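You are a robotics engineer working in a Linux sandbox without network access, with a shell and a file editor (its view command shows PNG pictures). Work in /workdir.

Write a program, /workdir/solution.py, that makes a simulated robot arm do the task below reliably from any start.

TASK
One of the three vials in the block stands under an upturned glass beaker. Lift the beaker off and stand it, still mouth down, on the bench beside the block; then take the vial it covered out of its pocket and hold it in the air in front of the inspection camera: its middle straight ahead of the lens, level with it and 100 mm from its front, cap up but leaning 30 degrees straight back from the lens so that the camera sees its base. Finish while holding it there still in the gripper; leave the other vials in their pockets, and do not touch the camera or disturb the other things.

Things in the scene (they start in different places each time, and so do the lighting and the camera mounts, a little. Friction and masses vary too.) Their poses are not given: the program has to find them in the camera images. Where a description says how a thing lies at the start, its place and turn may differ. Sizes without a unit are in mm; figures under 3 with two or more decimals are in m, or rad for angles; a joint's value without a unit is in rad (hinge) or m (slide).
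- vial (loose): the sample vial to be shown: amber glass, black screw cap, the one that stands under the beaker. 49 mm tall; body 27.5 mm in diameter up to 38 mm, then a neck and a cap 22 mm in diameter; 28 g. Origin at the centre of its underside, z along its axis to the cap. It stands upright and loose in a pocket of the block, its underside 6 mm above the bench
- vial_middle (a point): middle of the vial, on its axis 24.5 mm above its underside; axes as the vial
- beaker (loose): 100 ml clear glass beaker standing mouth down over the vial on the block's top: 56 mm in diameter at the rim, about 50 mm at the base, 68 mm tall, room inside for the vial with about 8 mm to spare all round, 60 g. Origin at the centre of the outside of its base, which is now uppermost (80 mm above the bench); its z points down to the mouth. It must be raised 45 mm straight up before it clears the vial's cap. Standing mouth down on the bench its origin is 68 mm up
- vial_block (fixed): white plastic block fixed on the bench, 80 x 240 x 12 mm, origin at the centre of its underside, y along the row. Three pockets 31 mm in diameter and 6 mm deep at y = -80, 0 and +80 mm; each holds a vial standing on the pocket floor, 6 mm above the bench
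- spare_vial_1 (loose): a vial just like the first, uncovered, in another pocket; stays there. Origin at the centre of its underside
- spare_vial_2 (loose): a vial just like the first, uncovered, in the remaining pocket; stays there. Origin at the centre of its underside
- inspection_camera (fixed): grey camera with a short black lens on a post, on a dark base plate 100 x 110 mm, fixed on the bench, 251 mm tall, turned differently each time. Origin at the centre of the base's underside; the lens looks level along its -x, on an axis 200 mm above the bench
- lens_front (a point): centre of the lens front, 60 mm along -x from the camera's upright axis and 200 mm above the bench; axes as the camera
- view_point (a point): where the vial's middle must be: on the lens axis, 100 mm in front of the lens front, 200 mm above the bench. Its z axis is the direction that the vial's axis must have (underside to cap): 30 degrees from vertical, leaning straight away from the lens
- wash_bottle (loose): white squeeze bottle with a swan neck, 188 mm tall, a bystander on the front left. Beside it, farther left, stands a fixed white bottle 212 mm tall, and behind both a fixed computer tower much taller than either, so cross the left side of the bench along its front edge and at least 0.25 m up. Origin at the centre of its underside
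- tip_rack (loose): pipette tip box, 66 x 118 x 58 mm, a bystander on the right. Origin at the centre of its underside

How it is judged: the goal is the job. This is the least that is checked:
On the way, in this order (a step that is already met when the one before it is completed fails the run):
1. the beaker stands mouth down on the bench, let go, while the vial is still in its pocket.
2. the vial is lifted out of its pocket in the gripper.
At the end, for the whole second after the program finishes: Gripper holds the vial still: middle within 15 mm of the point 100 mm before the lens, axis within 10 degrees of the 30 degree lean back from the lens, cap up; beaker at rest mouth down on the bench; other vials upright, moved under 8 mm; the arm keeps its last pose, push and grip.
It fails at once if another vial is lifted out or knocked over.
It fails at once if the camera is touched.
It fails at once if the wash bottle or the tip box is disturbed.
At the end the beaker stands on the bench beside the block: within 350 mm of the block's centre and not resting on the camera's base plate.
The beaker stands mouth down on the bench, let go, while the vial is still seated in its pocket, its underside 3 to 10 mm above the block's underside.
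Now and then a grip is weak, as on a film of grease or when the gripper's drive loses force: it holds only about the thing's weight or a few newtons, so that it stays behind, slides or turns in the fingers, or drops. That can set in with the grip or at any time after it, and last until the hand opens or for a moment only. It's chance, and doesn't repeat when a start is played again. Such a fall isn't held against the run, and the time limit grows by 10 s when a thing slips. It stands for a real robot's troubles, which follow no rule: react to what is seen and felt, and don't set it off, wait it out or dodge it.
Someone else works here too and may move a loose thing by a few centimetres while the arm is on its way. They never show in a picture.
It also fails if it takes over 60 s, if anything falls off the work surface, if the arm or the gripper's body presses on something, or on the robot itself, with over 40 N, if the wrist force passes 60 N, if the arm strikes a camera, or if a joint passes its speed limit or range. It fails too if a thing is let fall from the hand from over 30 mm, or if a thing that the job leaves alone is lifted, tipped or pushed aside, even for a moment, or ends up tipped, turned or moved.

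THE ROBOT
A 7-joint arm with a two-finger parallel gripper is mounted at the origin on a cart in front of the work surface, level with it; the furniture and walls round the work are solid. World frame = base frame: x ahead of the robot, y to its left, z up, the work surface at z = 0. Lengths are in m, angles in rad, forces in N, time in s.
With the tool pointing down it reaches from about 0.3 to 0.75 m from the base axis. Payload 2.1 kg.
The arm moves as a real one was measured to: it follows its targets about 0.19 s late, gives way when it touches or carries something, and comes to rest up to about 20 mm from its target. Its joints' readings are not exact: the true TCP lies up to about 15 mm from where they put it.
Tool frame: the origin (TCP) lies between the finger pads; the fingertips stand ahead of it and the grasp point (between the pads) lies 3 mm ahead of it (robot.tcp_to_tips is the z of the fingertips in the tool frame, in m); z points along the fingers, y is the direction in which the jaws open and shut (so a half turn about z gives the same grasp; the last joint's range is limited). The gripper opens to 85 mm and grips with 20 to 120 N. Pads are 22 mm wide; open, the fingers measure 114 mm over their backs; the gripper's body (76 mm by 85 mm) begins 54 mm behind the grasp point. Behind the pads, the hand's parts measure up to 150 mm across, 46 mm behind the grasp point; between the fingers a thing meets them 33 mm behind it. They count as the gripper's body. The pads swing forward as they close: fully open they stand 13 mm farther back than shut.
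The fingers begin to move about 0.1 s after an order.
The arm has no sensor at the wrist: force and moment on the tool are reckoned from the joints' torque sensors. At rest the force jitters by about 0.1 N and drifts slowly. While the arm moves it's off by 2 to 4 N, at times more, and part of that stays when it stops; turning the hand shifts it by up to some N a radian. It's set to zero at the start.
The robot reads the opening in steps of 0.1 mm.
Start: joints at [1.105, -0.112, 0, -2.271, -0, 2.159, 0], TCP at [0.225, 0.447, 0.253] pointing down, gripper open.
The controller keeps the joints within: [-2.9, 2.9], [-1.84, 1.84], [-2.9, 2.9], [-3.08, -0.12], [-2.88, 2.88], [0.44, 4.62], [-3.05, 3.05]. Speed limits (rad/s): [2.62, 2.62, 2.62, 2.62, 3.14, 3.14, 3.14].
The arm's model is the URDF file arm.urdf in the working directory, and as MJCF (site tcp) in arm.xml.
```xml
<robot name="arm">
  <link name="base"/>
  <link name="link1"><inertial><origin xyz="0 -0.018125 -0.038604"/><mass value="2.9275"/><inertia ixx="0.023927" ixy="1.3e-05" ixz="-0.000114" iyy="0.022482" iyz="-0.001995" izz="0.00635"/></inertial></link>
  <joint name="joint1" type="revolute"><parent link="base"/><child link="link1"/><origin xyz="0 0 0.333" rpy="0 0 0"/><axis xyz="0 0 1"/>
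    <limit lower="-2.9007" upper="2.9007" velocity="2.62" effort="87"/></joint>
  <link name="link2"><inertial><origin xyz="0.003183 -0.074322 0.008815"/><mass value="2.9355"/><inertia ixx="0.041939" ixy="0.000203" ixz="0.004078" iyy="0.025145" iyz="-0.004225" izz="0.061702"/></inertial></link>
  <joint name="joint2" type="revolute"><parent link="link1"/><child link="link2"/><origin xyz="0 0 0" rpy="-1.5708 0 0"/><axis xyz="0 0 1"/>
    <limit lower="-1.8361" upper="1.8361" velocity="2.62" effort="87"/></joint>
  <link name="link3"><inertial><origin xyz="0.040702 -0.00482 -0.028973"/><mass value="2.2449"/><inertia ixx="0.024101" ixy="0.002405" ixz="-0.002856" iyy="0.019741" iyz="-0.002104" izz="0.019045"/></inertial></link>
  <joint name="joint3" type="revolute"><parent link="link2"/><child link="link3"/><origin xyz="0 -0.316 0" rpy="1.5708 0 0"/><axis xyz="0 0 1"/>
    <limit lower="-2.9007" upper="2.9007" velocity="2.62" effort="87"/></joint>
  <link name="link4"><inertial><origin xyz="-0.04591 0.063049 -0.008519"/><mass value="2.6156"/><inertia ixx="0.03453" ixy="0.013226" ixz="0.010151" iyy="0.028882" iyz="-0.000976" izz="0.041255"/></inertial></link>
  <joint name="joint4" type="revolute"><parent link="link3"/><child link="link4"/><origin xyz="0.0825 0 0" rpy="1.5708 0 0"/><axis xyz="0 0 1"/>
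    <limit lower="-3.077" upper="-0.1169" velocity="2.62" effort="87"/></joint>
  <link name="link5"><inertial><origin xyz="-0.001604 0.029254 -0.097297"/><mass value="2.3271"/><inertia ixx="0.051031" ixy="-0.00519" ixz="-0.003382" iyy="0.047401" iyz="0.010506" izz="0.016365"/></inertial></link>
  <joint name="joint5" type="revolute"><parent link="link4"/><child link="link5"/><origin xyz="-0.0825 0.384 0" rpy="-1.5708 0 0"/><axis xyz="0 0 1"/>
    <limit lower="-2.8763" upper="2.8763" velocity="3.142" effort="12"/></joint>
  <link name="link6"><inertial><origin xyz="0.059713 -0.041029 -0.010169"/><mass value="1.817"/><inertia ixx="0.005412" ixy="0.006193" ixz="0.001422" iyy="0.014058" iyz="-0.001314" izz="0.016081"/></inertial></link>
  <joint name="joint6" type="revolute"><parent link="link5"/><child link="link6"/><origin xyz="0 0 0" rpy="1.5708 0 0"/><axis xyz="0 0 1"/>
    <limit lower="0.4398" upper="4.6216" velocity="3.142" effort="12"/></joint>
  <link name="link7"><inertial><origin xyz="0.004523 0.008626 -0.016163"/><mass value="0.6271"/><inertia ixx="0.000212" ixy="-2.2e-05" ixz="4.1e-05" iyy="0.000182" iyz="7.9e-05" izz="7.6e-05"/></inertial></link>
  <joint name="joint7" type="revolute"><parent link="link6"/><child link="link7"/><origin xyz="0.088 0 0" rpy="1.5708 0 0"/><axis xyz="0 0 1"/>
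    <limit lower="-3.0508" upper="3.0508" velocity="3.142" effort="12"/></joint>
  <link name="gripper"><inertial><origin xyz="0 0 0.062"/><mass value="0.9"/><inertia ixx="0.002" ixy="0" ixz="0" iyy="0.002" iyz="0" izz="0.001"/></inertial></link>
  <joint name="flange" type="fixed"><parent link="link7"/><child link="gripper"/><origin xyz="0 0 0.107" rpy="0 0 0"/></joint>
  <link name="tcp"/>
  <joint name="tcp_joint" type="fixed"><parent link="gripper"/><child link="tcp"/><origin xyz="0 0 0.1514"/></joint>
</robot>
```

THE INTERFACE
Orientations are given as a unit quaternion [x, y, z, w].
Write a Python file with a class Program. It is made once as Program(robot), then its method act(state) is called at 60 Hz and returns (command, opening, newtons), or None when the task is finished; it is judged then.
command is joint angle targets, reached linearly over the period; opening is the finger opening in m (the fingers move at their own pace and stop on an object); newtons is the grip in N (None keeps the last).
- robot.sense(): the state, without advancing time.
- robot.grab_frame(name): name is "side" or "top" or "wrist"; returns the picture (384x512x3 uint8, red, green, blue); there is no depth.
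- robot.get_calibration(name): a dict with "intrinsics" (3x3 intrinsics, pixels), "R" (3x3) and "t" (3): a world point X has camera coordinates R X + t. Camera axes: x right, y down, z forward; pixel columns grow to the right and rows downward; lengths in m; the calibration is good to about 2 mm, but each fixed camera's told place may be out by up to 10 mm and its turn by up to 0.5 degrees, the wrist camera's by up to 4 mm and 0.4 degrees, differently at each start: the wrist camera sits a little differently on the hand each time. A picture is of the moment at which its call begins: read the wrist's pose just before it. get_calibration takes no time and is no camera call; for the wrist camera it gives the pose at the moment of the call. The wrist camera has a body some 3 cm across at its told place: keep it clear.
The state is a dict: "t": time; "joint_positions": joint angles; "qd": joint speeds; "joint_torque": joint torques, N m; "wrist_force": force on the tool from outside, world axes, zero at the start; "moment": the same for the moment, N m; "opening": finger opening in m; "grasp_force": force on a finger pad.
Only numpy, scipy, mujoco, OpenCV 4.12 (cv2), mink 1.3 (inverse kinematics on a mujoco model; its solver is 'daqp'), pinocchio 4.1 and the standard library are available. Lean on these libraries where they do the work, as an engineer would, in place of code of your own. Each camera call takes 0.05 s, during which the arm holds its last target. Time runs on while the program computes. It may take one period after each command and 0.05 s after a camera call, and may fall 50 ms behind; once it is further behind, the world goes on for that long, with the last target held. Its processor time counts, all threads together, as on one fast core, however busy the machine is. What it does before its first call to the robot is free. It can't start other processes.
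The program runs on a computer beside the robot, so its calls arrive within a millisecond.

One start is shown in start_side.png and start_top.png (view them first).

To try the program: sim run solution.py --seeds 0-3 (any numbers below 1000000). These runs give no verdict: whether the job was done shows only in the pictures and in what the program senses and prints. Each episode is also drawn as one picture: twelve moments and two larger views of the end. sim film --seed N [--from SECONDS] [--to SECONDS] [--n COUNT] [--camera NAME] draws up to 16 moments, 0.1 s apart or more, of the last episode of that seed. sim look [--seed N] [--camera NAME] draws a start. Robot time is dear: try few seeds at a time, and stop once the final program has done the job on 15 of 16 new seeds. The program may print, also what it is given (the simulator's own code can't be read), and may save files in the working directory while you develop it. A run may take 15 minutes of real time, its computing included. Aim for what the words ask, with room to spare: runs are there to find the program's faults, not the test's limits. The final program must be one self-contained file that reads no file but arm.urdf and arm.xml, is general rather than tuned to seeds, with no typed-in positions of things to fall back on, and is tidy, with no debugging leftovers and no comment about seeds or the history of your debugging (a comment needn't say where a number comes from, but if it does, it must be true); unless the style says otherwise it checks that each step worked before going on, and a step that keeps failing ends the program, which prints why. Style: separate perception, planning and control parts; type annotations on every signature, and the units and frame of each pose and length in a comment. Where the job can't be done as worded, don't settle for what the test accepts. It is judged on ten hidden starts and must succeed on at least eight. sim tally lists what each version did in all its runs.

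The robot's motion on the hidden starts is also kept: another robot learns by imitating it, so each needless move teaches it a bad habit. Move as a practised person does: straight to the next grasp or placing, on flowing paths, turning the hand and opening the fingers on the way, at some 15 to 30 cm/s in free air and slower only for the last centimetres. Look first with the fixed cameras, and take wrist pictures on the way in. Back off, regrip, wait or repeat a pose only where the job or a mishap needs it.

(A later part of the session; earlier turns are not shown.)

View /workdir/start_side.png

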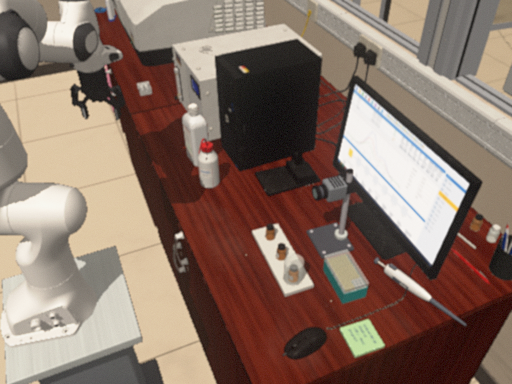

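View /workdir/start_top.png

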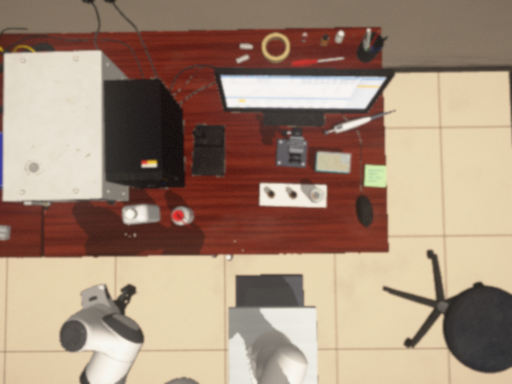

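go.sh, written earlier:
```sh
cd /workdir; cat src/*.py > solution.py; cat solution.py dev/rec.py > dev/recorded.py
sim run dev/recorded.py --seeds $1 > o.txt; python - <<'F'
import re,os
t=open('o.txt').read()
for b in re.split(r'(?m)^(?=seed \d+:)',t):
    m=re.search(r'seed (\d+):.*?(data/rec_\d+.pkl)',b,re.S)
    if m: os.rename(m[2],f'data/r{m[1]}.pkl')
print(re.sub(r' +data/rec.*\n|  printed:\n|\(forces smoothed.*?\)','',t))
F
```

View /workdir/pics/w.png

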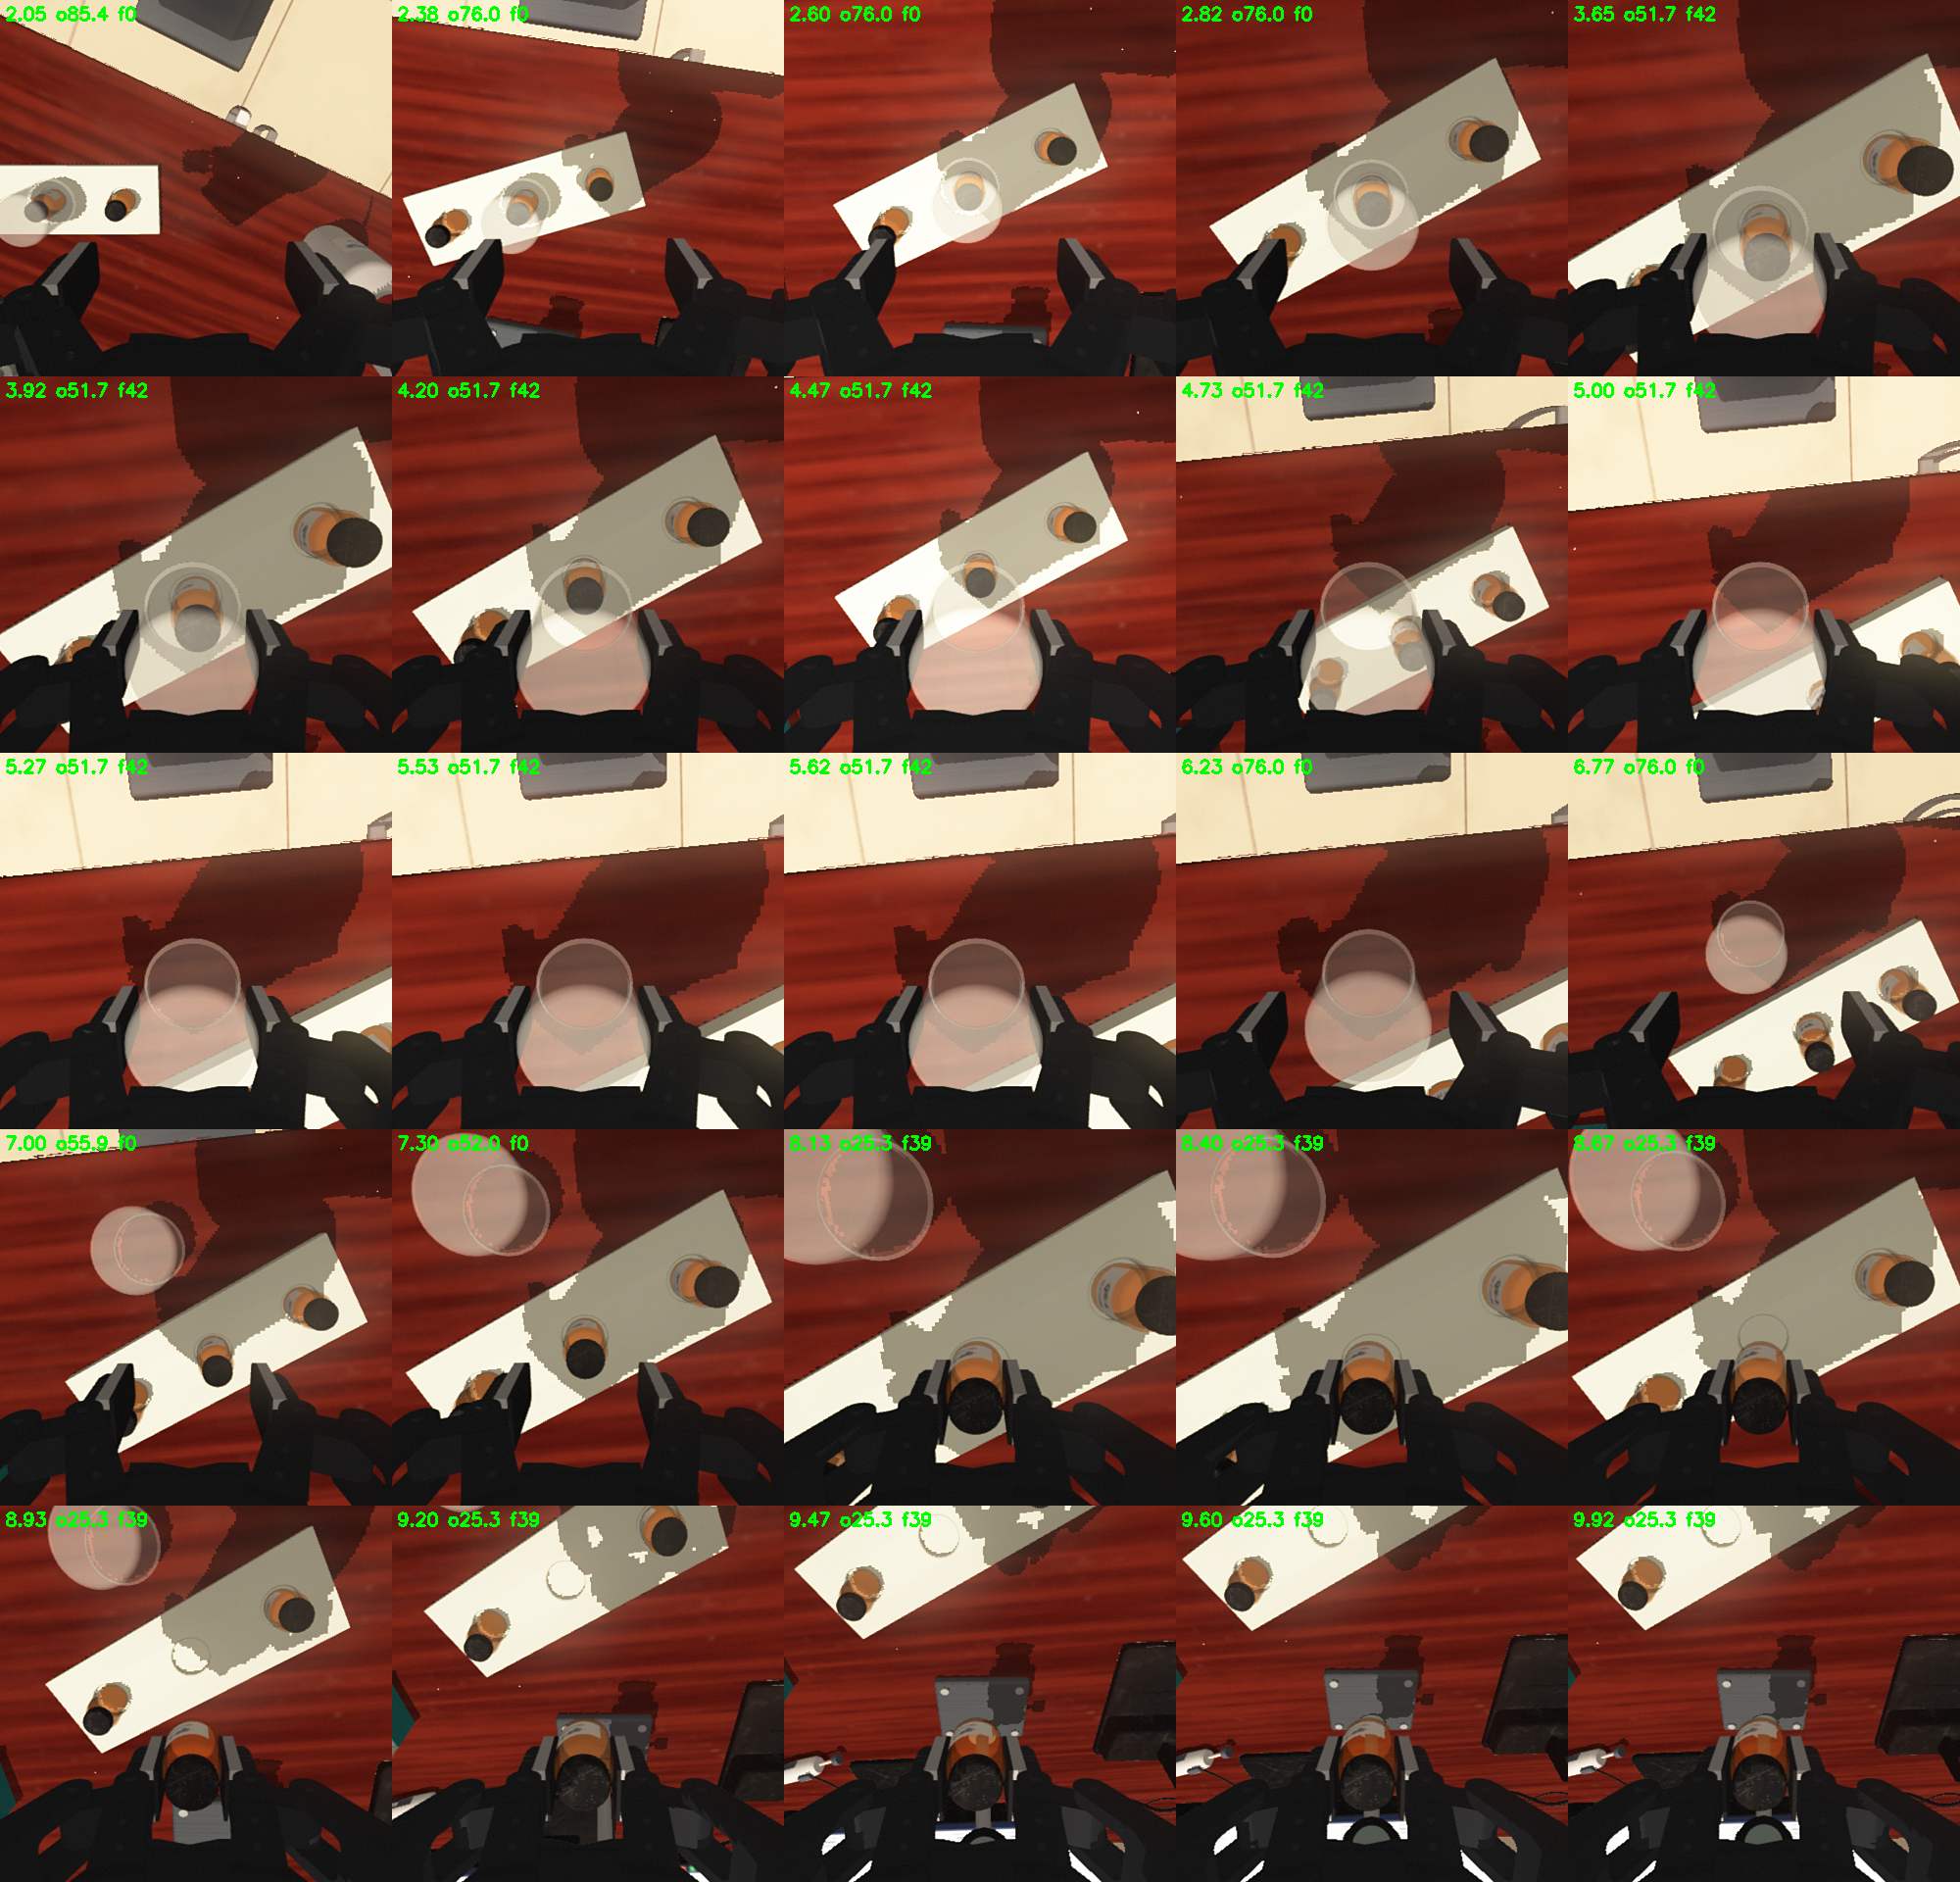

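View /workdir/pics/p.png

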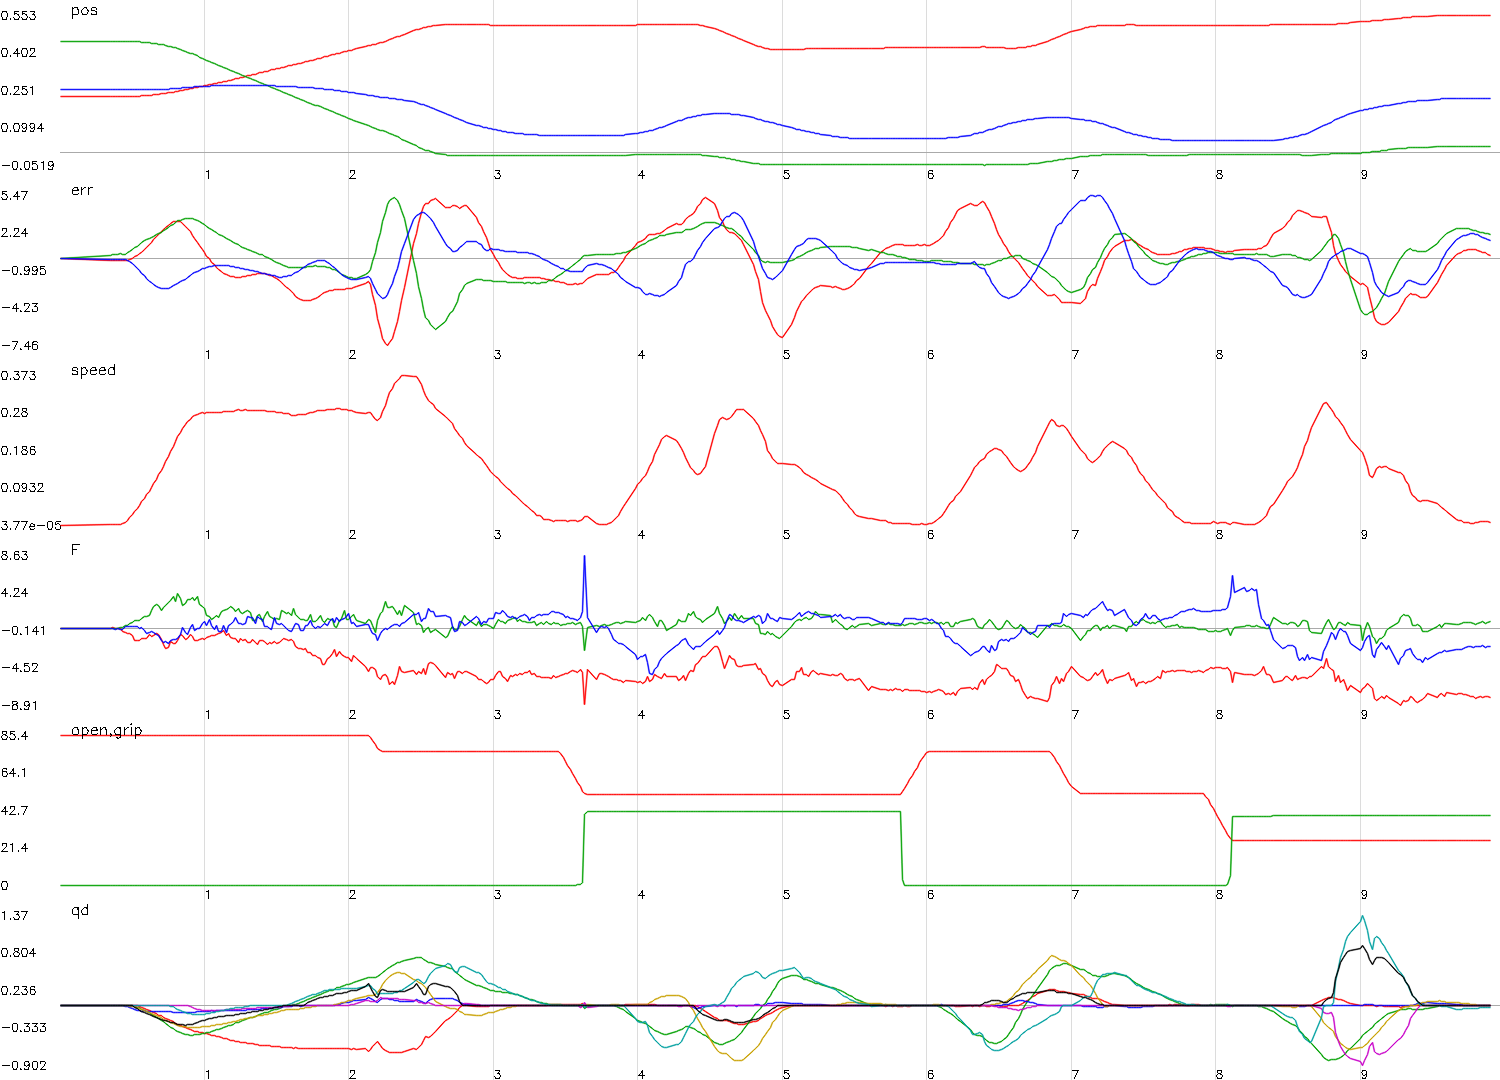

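```bash
cd /workdir; sed -i 's/^FREE_SPEED = 0.28/FREE_SPEED = 0.26/; s/^ACCELERATION = 0.9/ACCELERATION = 0.7/; s/NEAR_SPEED + 5.0 \* s,/NEAR_SPEED + 2.0 * s,/; s/NEAR_SPEED + 3.0 \* s/NEAR_SPEED + 2.0 * s/; s/bulge = min(0.3 \* span, 0.04)/bulge = min(0.45 * span, 0.04)/' src/d_plan.py; sed -i 's/81.0 \* missing - 16.0/42.0 * missing - 11.0/' src/e_ctl.py; sed -i 's/self.pick(VIAL,.045,.045)/self.pick(VIAL,.04,.04)/' src/f_task.py; bash dev/go.sh 2-9
cat > dev/ends.py <<'E'
from show import *
o=[];P=[]
for s in sys.argv[1:]:
    log,fr=load(s);t=np.array([l[0]['t'] for l in log]);G=lambda k:np.array([l[0][k] for l in log])
    o+=[cv2.putText(fr[-3][3].copy(),s,(5,25),0,.9,(0,255,0),2),cv2.resize(fr[-2][3][125:317,150:406],None,fx=2,fy=2,interpolation=cv2.INTER_CUBIC)]
    P.append((s,t,np.c_[G('opening')*1e3,G('grasp_force'),G('wrist_force')[:,2]*3,[kin.forward(q).p[2]*300 for q in G('joint_positions')]]))
sheet(o,'pics/w.png',4);plot(P,'pics/p.png',H=150)
E
python dev/ends.py 2 3 4 5 6 7 8 9
```

View /workdir/pics/w.png

View /workdir/pics/p.png

```text
seed 2: ran (13.41 s, 0.09 s of it while the program computed)
  peaks : {'wrist_N': 6.61, 'joint_speed': 0.43}
    beaker 0.24 [514.2 -86.    8.1]
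    beaker 0.15 [514.1 -87.9   6.9]
    beaker 0.09 [513.2 -88.    5.3]
    beaker 0.04 [512.5 -87.    4.4]
    arr [ 0.4 -0.2  1. ]
    vial 0.24 None
    vial 0.15 [512.8 -86.1   6.2]
    vial 0.09 [514.  -87.6   4.2]
    vial 0.04 [512.4 -86.7   4.4]
    arr [ 2.  -1.4  1.9]
    stand [-3.6 -0.7  3.1]
seed 3: ran (14.01 s, 0.11 s of it while the program computed)
  peaks : {'wrist_N': 5.18, 'joint_speed': 0.5}
    beaker 0.24 [599.6 -78.9  11.7]
    beaker 0.15 [599.3 -79.4  11.5]
    beaker 0.09 [599.  -79.6  10.2]
    beaker 0.04 [598.7 -78.4   9.4]
    arr [0.2 0.5 0.9]
    vial 0.24 None
    vial 0.15 [597.1 -76.7  11.5]
    vial 0.09 [598.2 -77.2   9.4]
    vial 0.04 [597.7 -76.4   9.4]
    arr [0.6 0.3 1.6]
    stand [2.6 3.5 0.3]
seed 4: ran (13.12 s, 0.09 s of it while the program computed)
  peaks : {'wrist_N': 5.82, 'joint_speed': 0.38}
    beaker 0.24 [501.1 -13.1   9.5]
    beaker 0.15 [501.2 -15.9   8.2]
    beaker 0.09 [499.4 -16.4   6.6]
    beaker 0.04 [498.5 -15.6   6.2]
    arr [-0.  -0.3  1.2]
    vial 0.24 None
    vial 0.15 [498.7 -13.3   7.8]
    vial 0.09 [499.5 -15.4   6.4]
    vial 0.04 [498.4 -15.1   6. ]
    arr [ 1.5 -2.6  1.4]
    stand [4.1 2.9 2.8]
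seed 5: ran (13.12 s, 0.09 s of it while the program computed)
  peaks : {'wrist_N': 5.41, 'joint_speed': 0.4}
    beaker 0.24 [515.6  69.7   9.4]
    beaker 0.15 [515.4  67.9   7.1]
    beaker 0.09 [514.1  67.9   6.4]
    beaker 0.04 [513.4  69.    5.6]
    arr [0.3 0.6 1.3]
    vial 0.24 None
    vial 0.15 [512.5  68.3   5.5]
    vial 0.09 [513.3  68.2   5.4]
    vial 0.04 [513.8  69.4   4.6]
    arr [0.  0.8 0.5]
    stand [-0.   1.4  2.2]
seed 6: ran (12.87 s, 0.07 s of it while the program computed)
  peaks : {'wrist_N': 5.77, 'joint_speed': 0.41}
    beaker 0.24 [603.2   8.4   9.4]
    beaker 0.15 [601.1   6.8  11.4]
    beaker 0.09 [599.8   6.8  10.8]
    beaker 0.04 [599.1   7.7  10.5]
    arr [0.4 0.  1. ]
    vial 0.24 None
    vial 0.15 [598.1   7.7   9.6]
    vial 0.09 [600.6   8.2   5.6]
    vial 0.04 [599.3   8.2   7.3]
    arr [2.3 0.6 2.7]
    stand [1.  0.1 0.8]
seed 7: ran (13.12 s, 0.07 s of it while the program computed)
  peaks : {'wrist_N': 6.08, 'joint_speed': 0.36}
    beaker 0.24 [489.4  39.    8.2]
    beaker 0.15 [488.7  36.7   7.4]
    beaker 0.09 [487.4  36.1   6.1]
    beaker 0.04 [486.5  36.8   5.6]
    arr [ 0.5 -0.4  1.3]
    vial 0.24 None
    vial 0.15 [486.9  39.2   7.1]
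    vial 0.09 [487.2  37.2   6.1]
    vial 0.04 [486.3  37.2   5.4]
    arr [ 1.3 -2.4  1. ]
    stand [-0.5 -1.   2.9]
seed 8: ran (13.19 s, 0.09 s of it while the program computed)
  peaks : {'wrist_N': 5.52, 'joint_speed': 0.42}
    beaker 0.24 [502.7 100.7   1. ]
    beaker 0.15 [499.6  99.4   7.6]
    beaker 0.09 [498.5  99.    6.4]
    beaker 0.04 None
    arr [-0.7 -1.9 -0.3]
    vial 0.24 [495.9  99.5   3.1]
    vial 0.15 [497.5  97.5   7.4]
    vial 0.09 [497.   98.8   6.6]
    vial 0.04 [497.9 101.    4.7]
    arr [ 0.5  0.8 -1.3]
    stand [0.2 1.1 3.5]
seed 9: ran (13.84 s, 0.11 s of it while the program computed)
  peaks : {'wrist_N': 6.1, 'joint_speed': 0.42}
    beaker 0.24 [ 485.7 -125.4    8.5]
    beaker 0.15 [ 484.6 -127.1    6.5]
    beaker 0.09 [ 483.8 -126.6    3.7]
    beaker 0.04 [ 483.7 -125.     1. ]
    arr [0.7 0.7 0.8]
    vial 0.24 None
    vial 0.15 [ 480.7 -124.9    6.9]
    vial 0.09 [ 484.4 -124.7    2.8]
    vial 0.04 [ 483.8 -124.2    3. ]
    arr [1.3 0.3 1.2]
    stand [ 2.  -0.8  1.3]
seed 2 drawn, picture: /workdir/pics/film_26_2.png
seed 3 drawn, picture: /workdir/pics/film_26_3.png
seed 4 drawn, picture: /workdir/pics/film_26_4.png
seed 5 drawn, picture: /workdir/pics/film_26_5.png
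seed 6 drawn, picture: /workdir/pics/film_26_6.png
seed 7 drawn, picture: /workdir/pics/film_26_7.png
seed 8 drawn, picture: /workdir/pics/film_26_8.png
seed 9 drawn, picture: /workdir/pics/film_26_9.png
8 run
```

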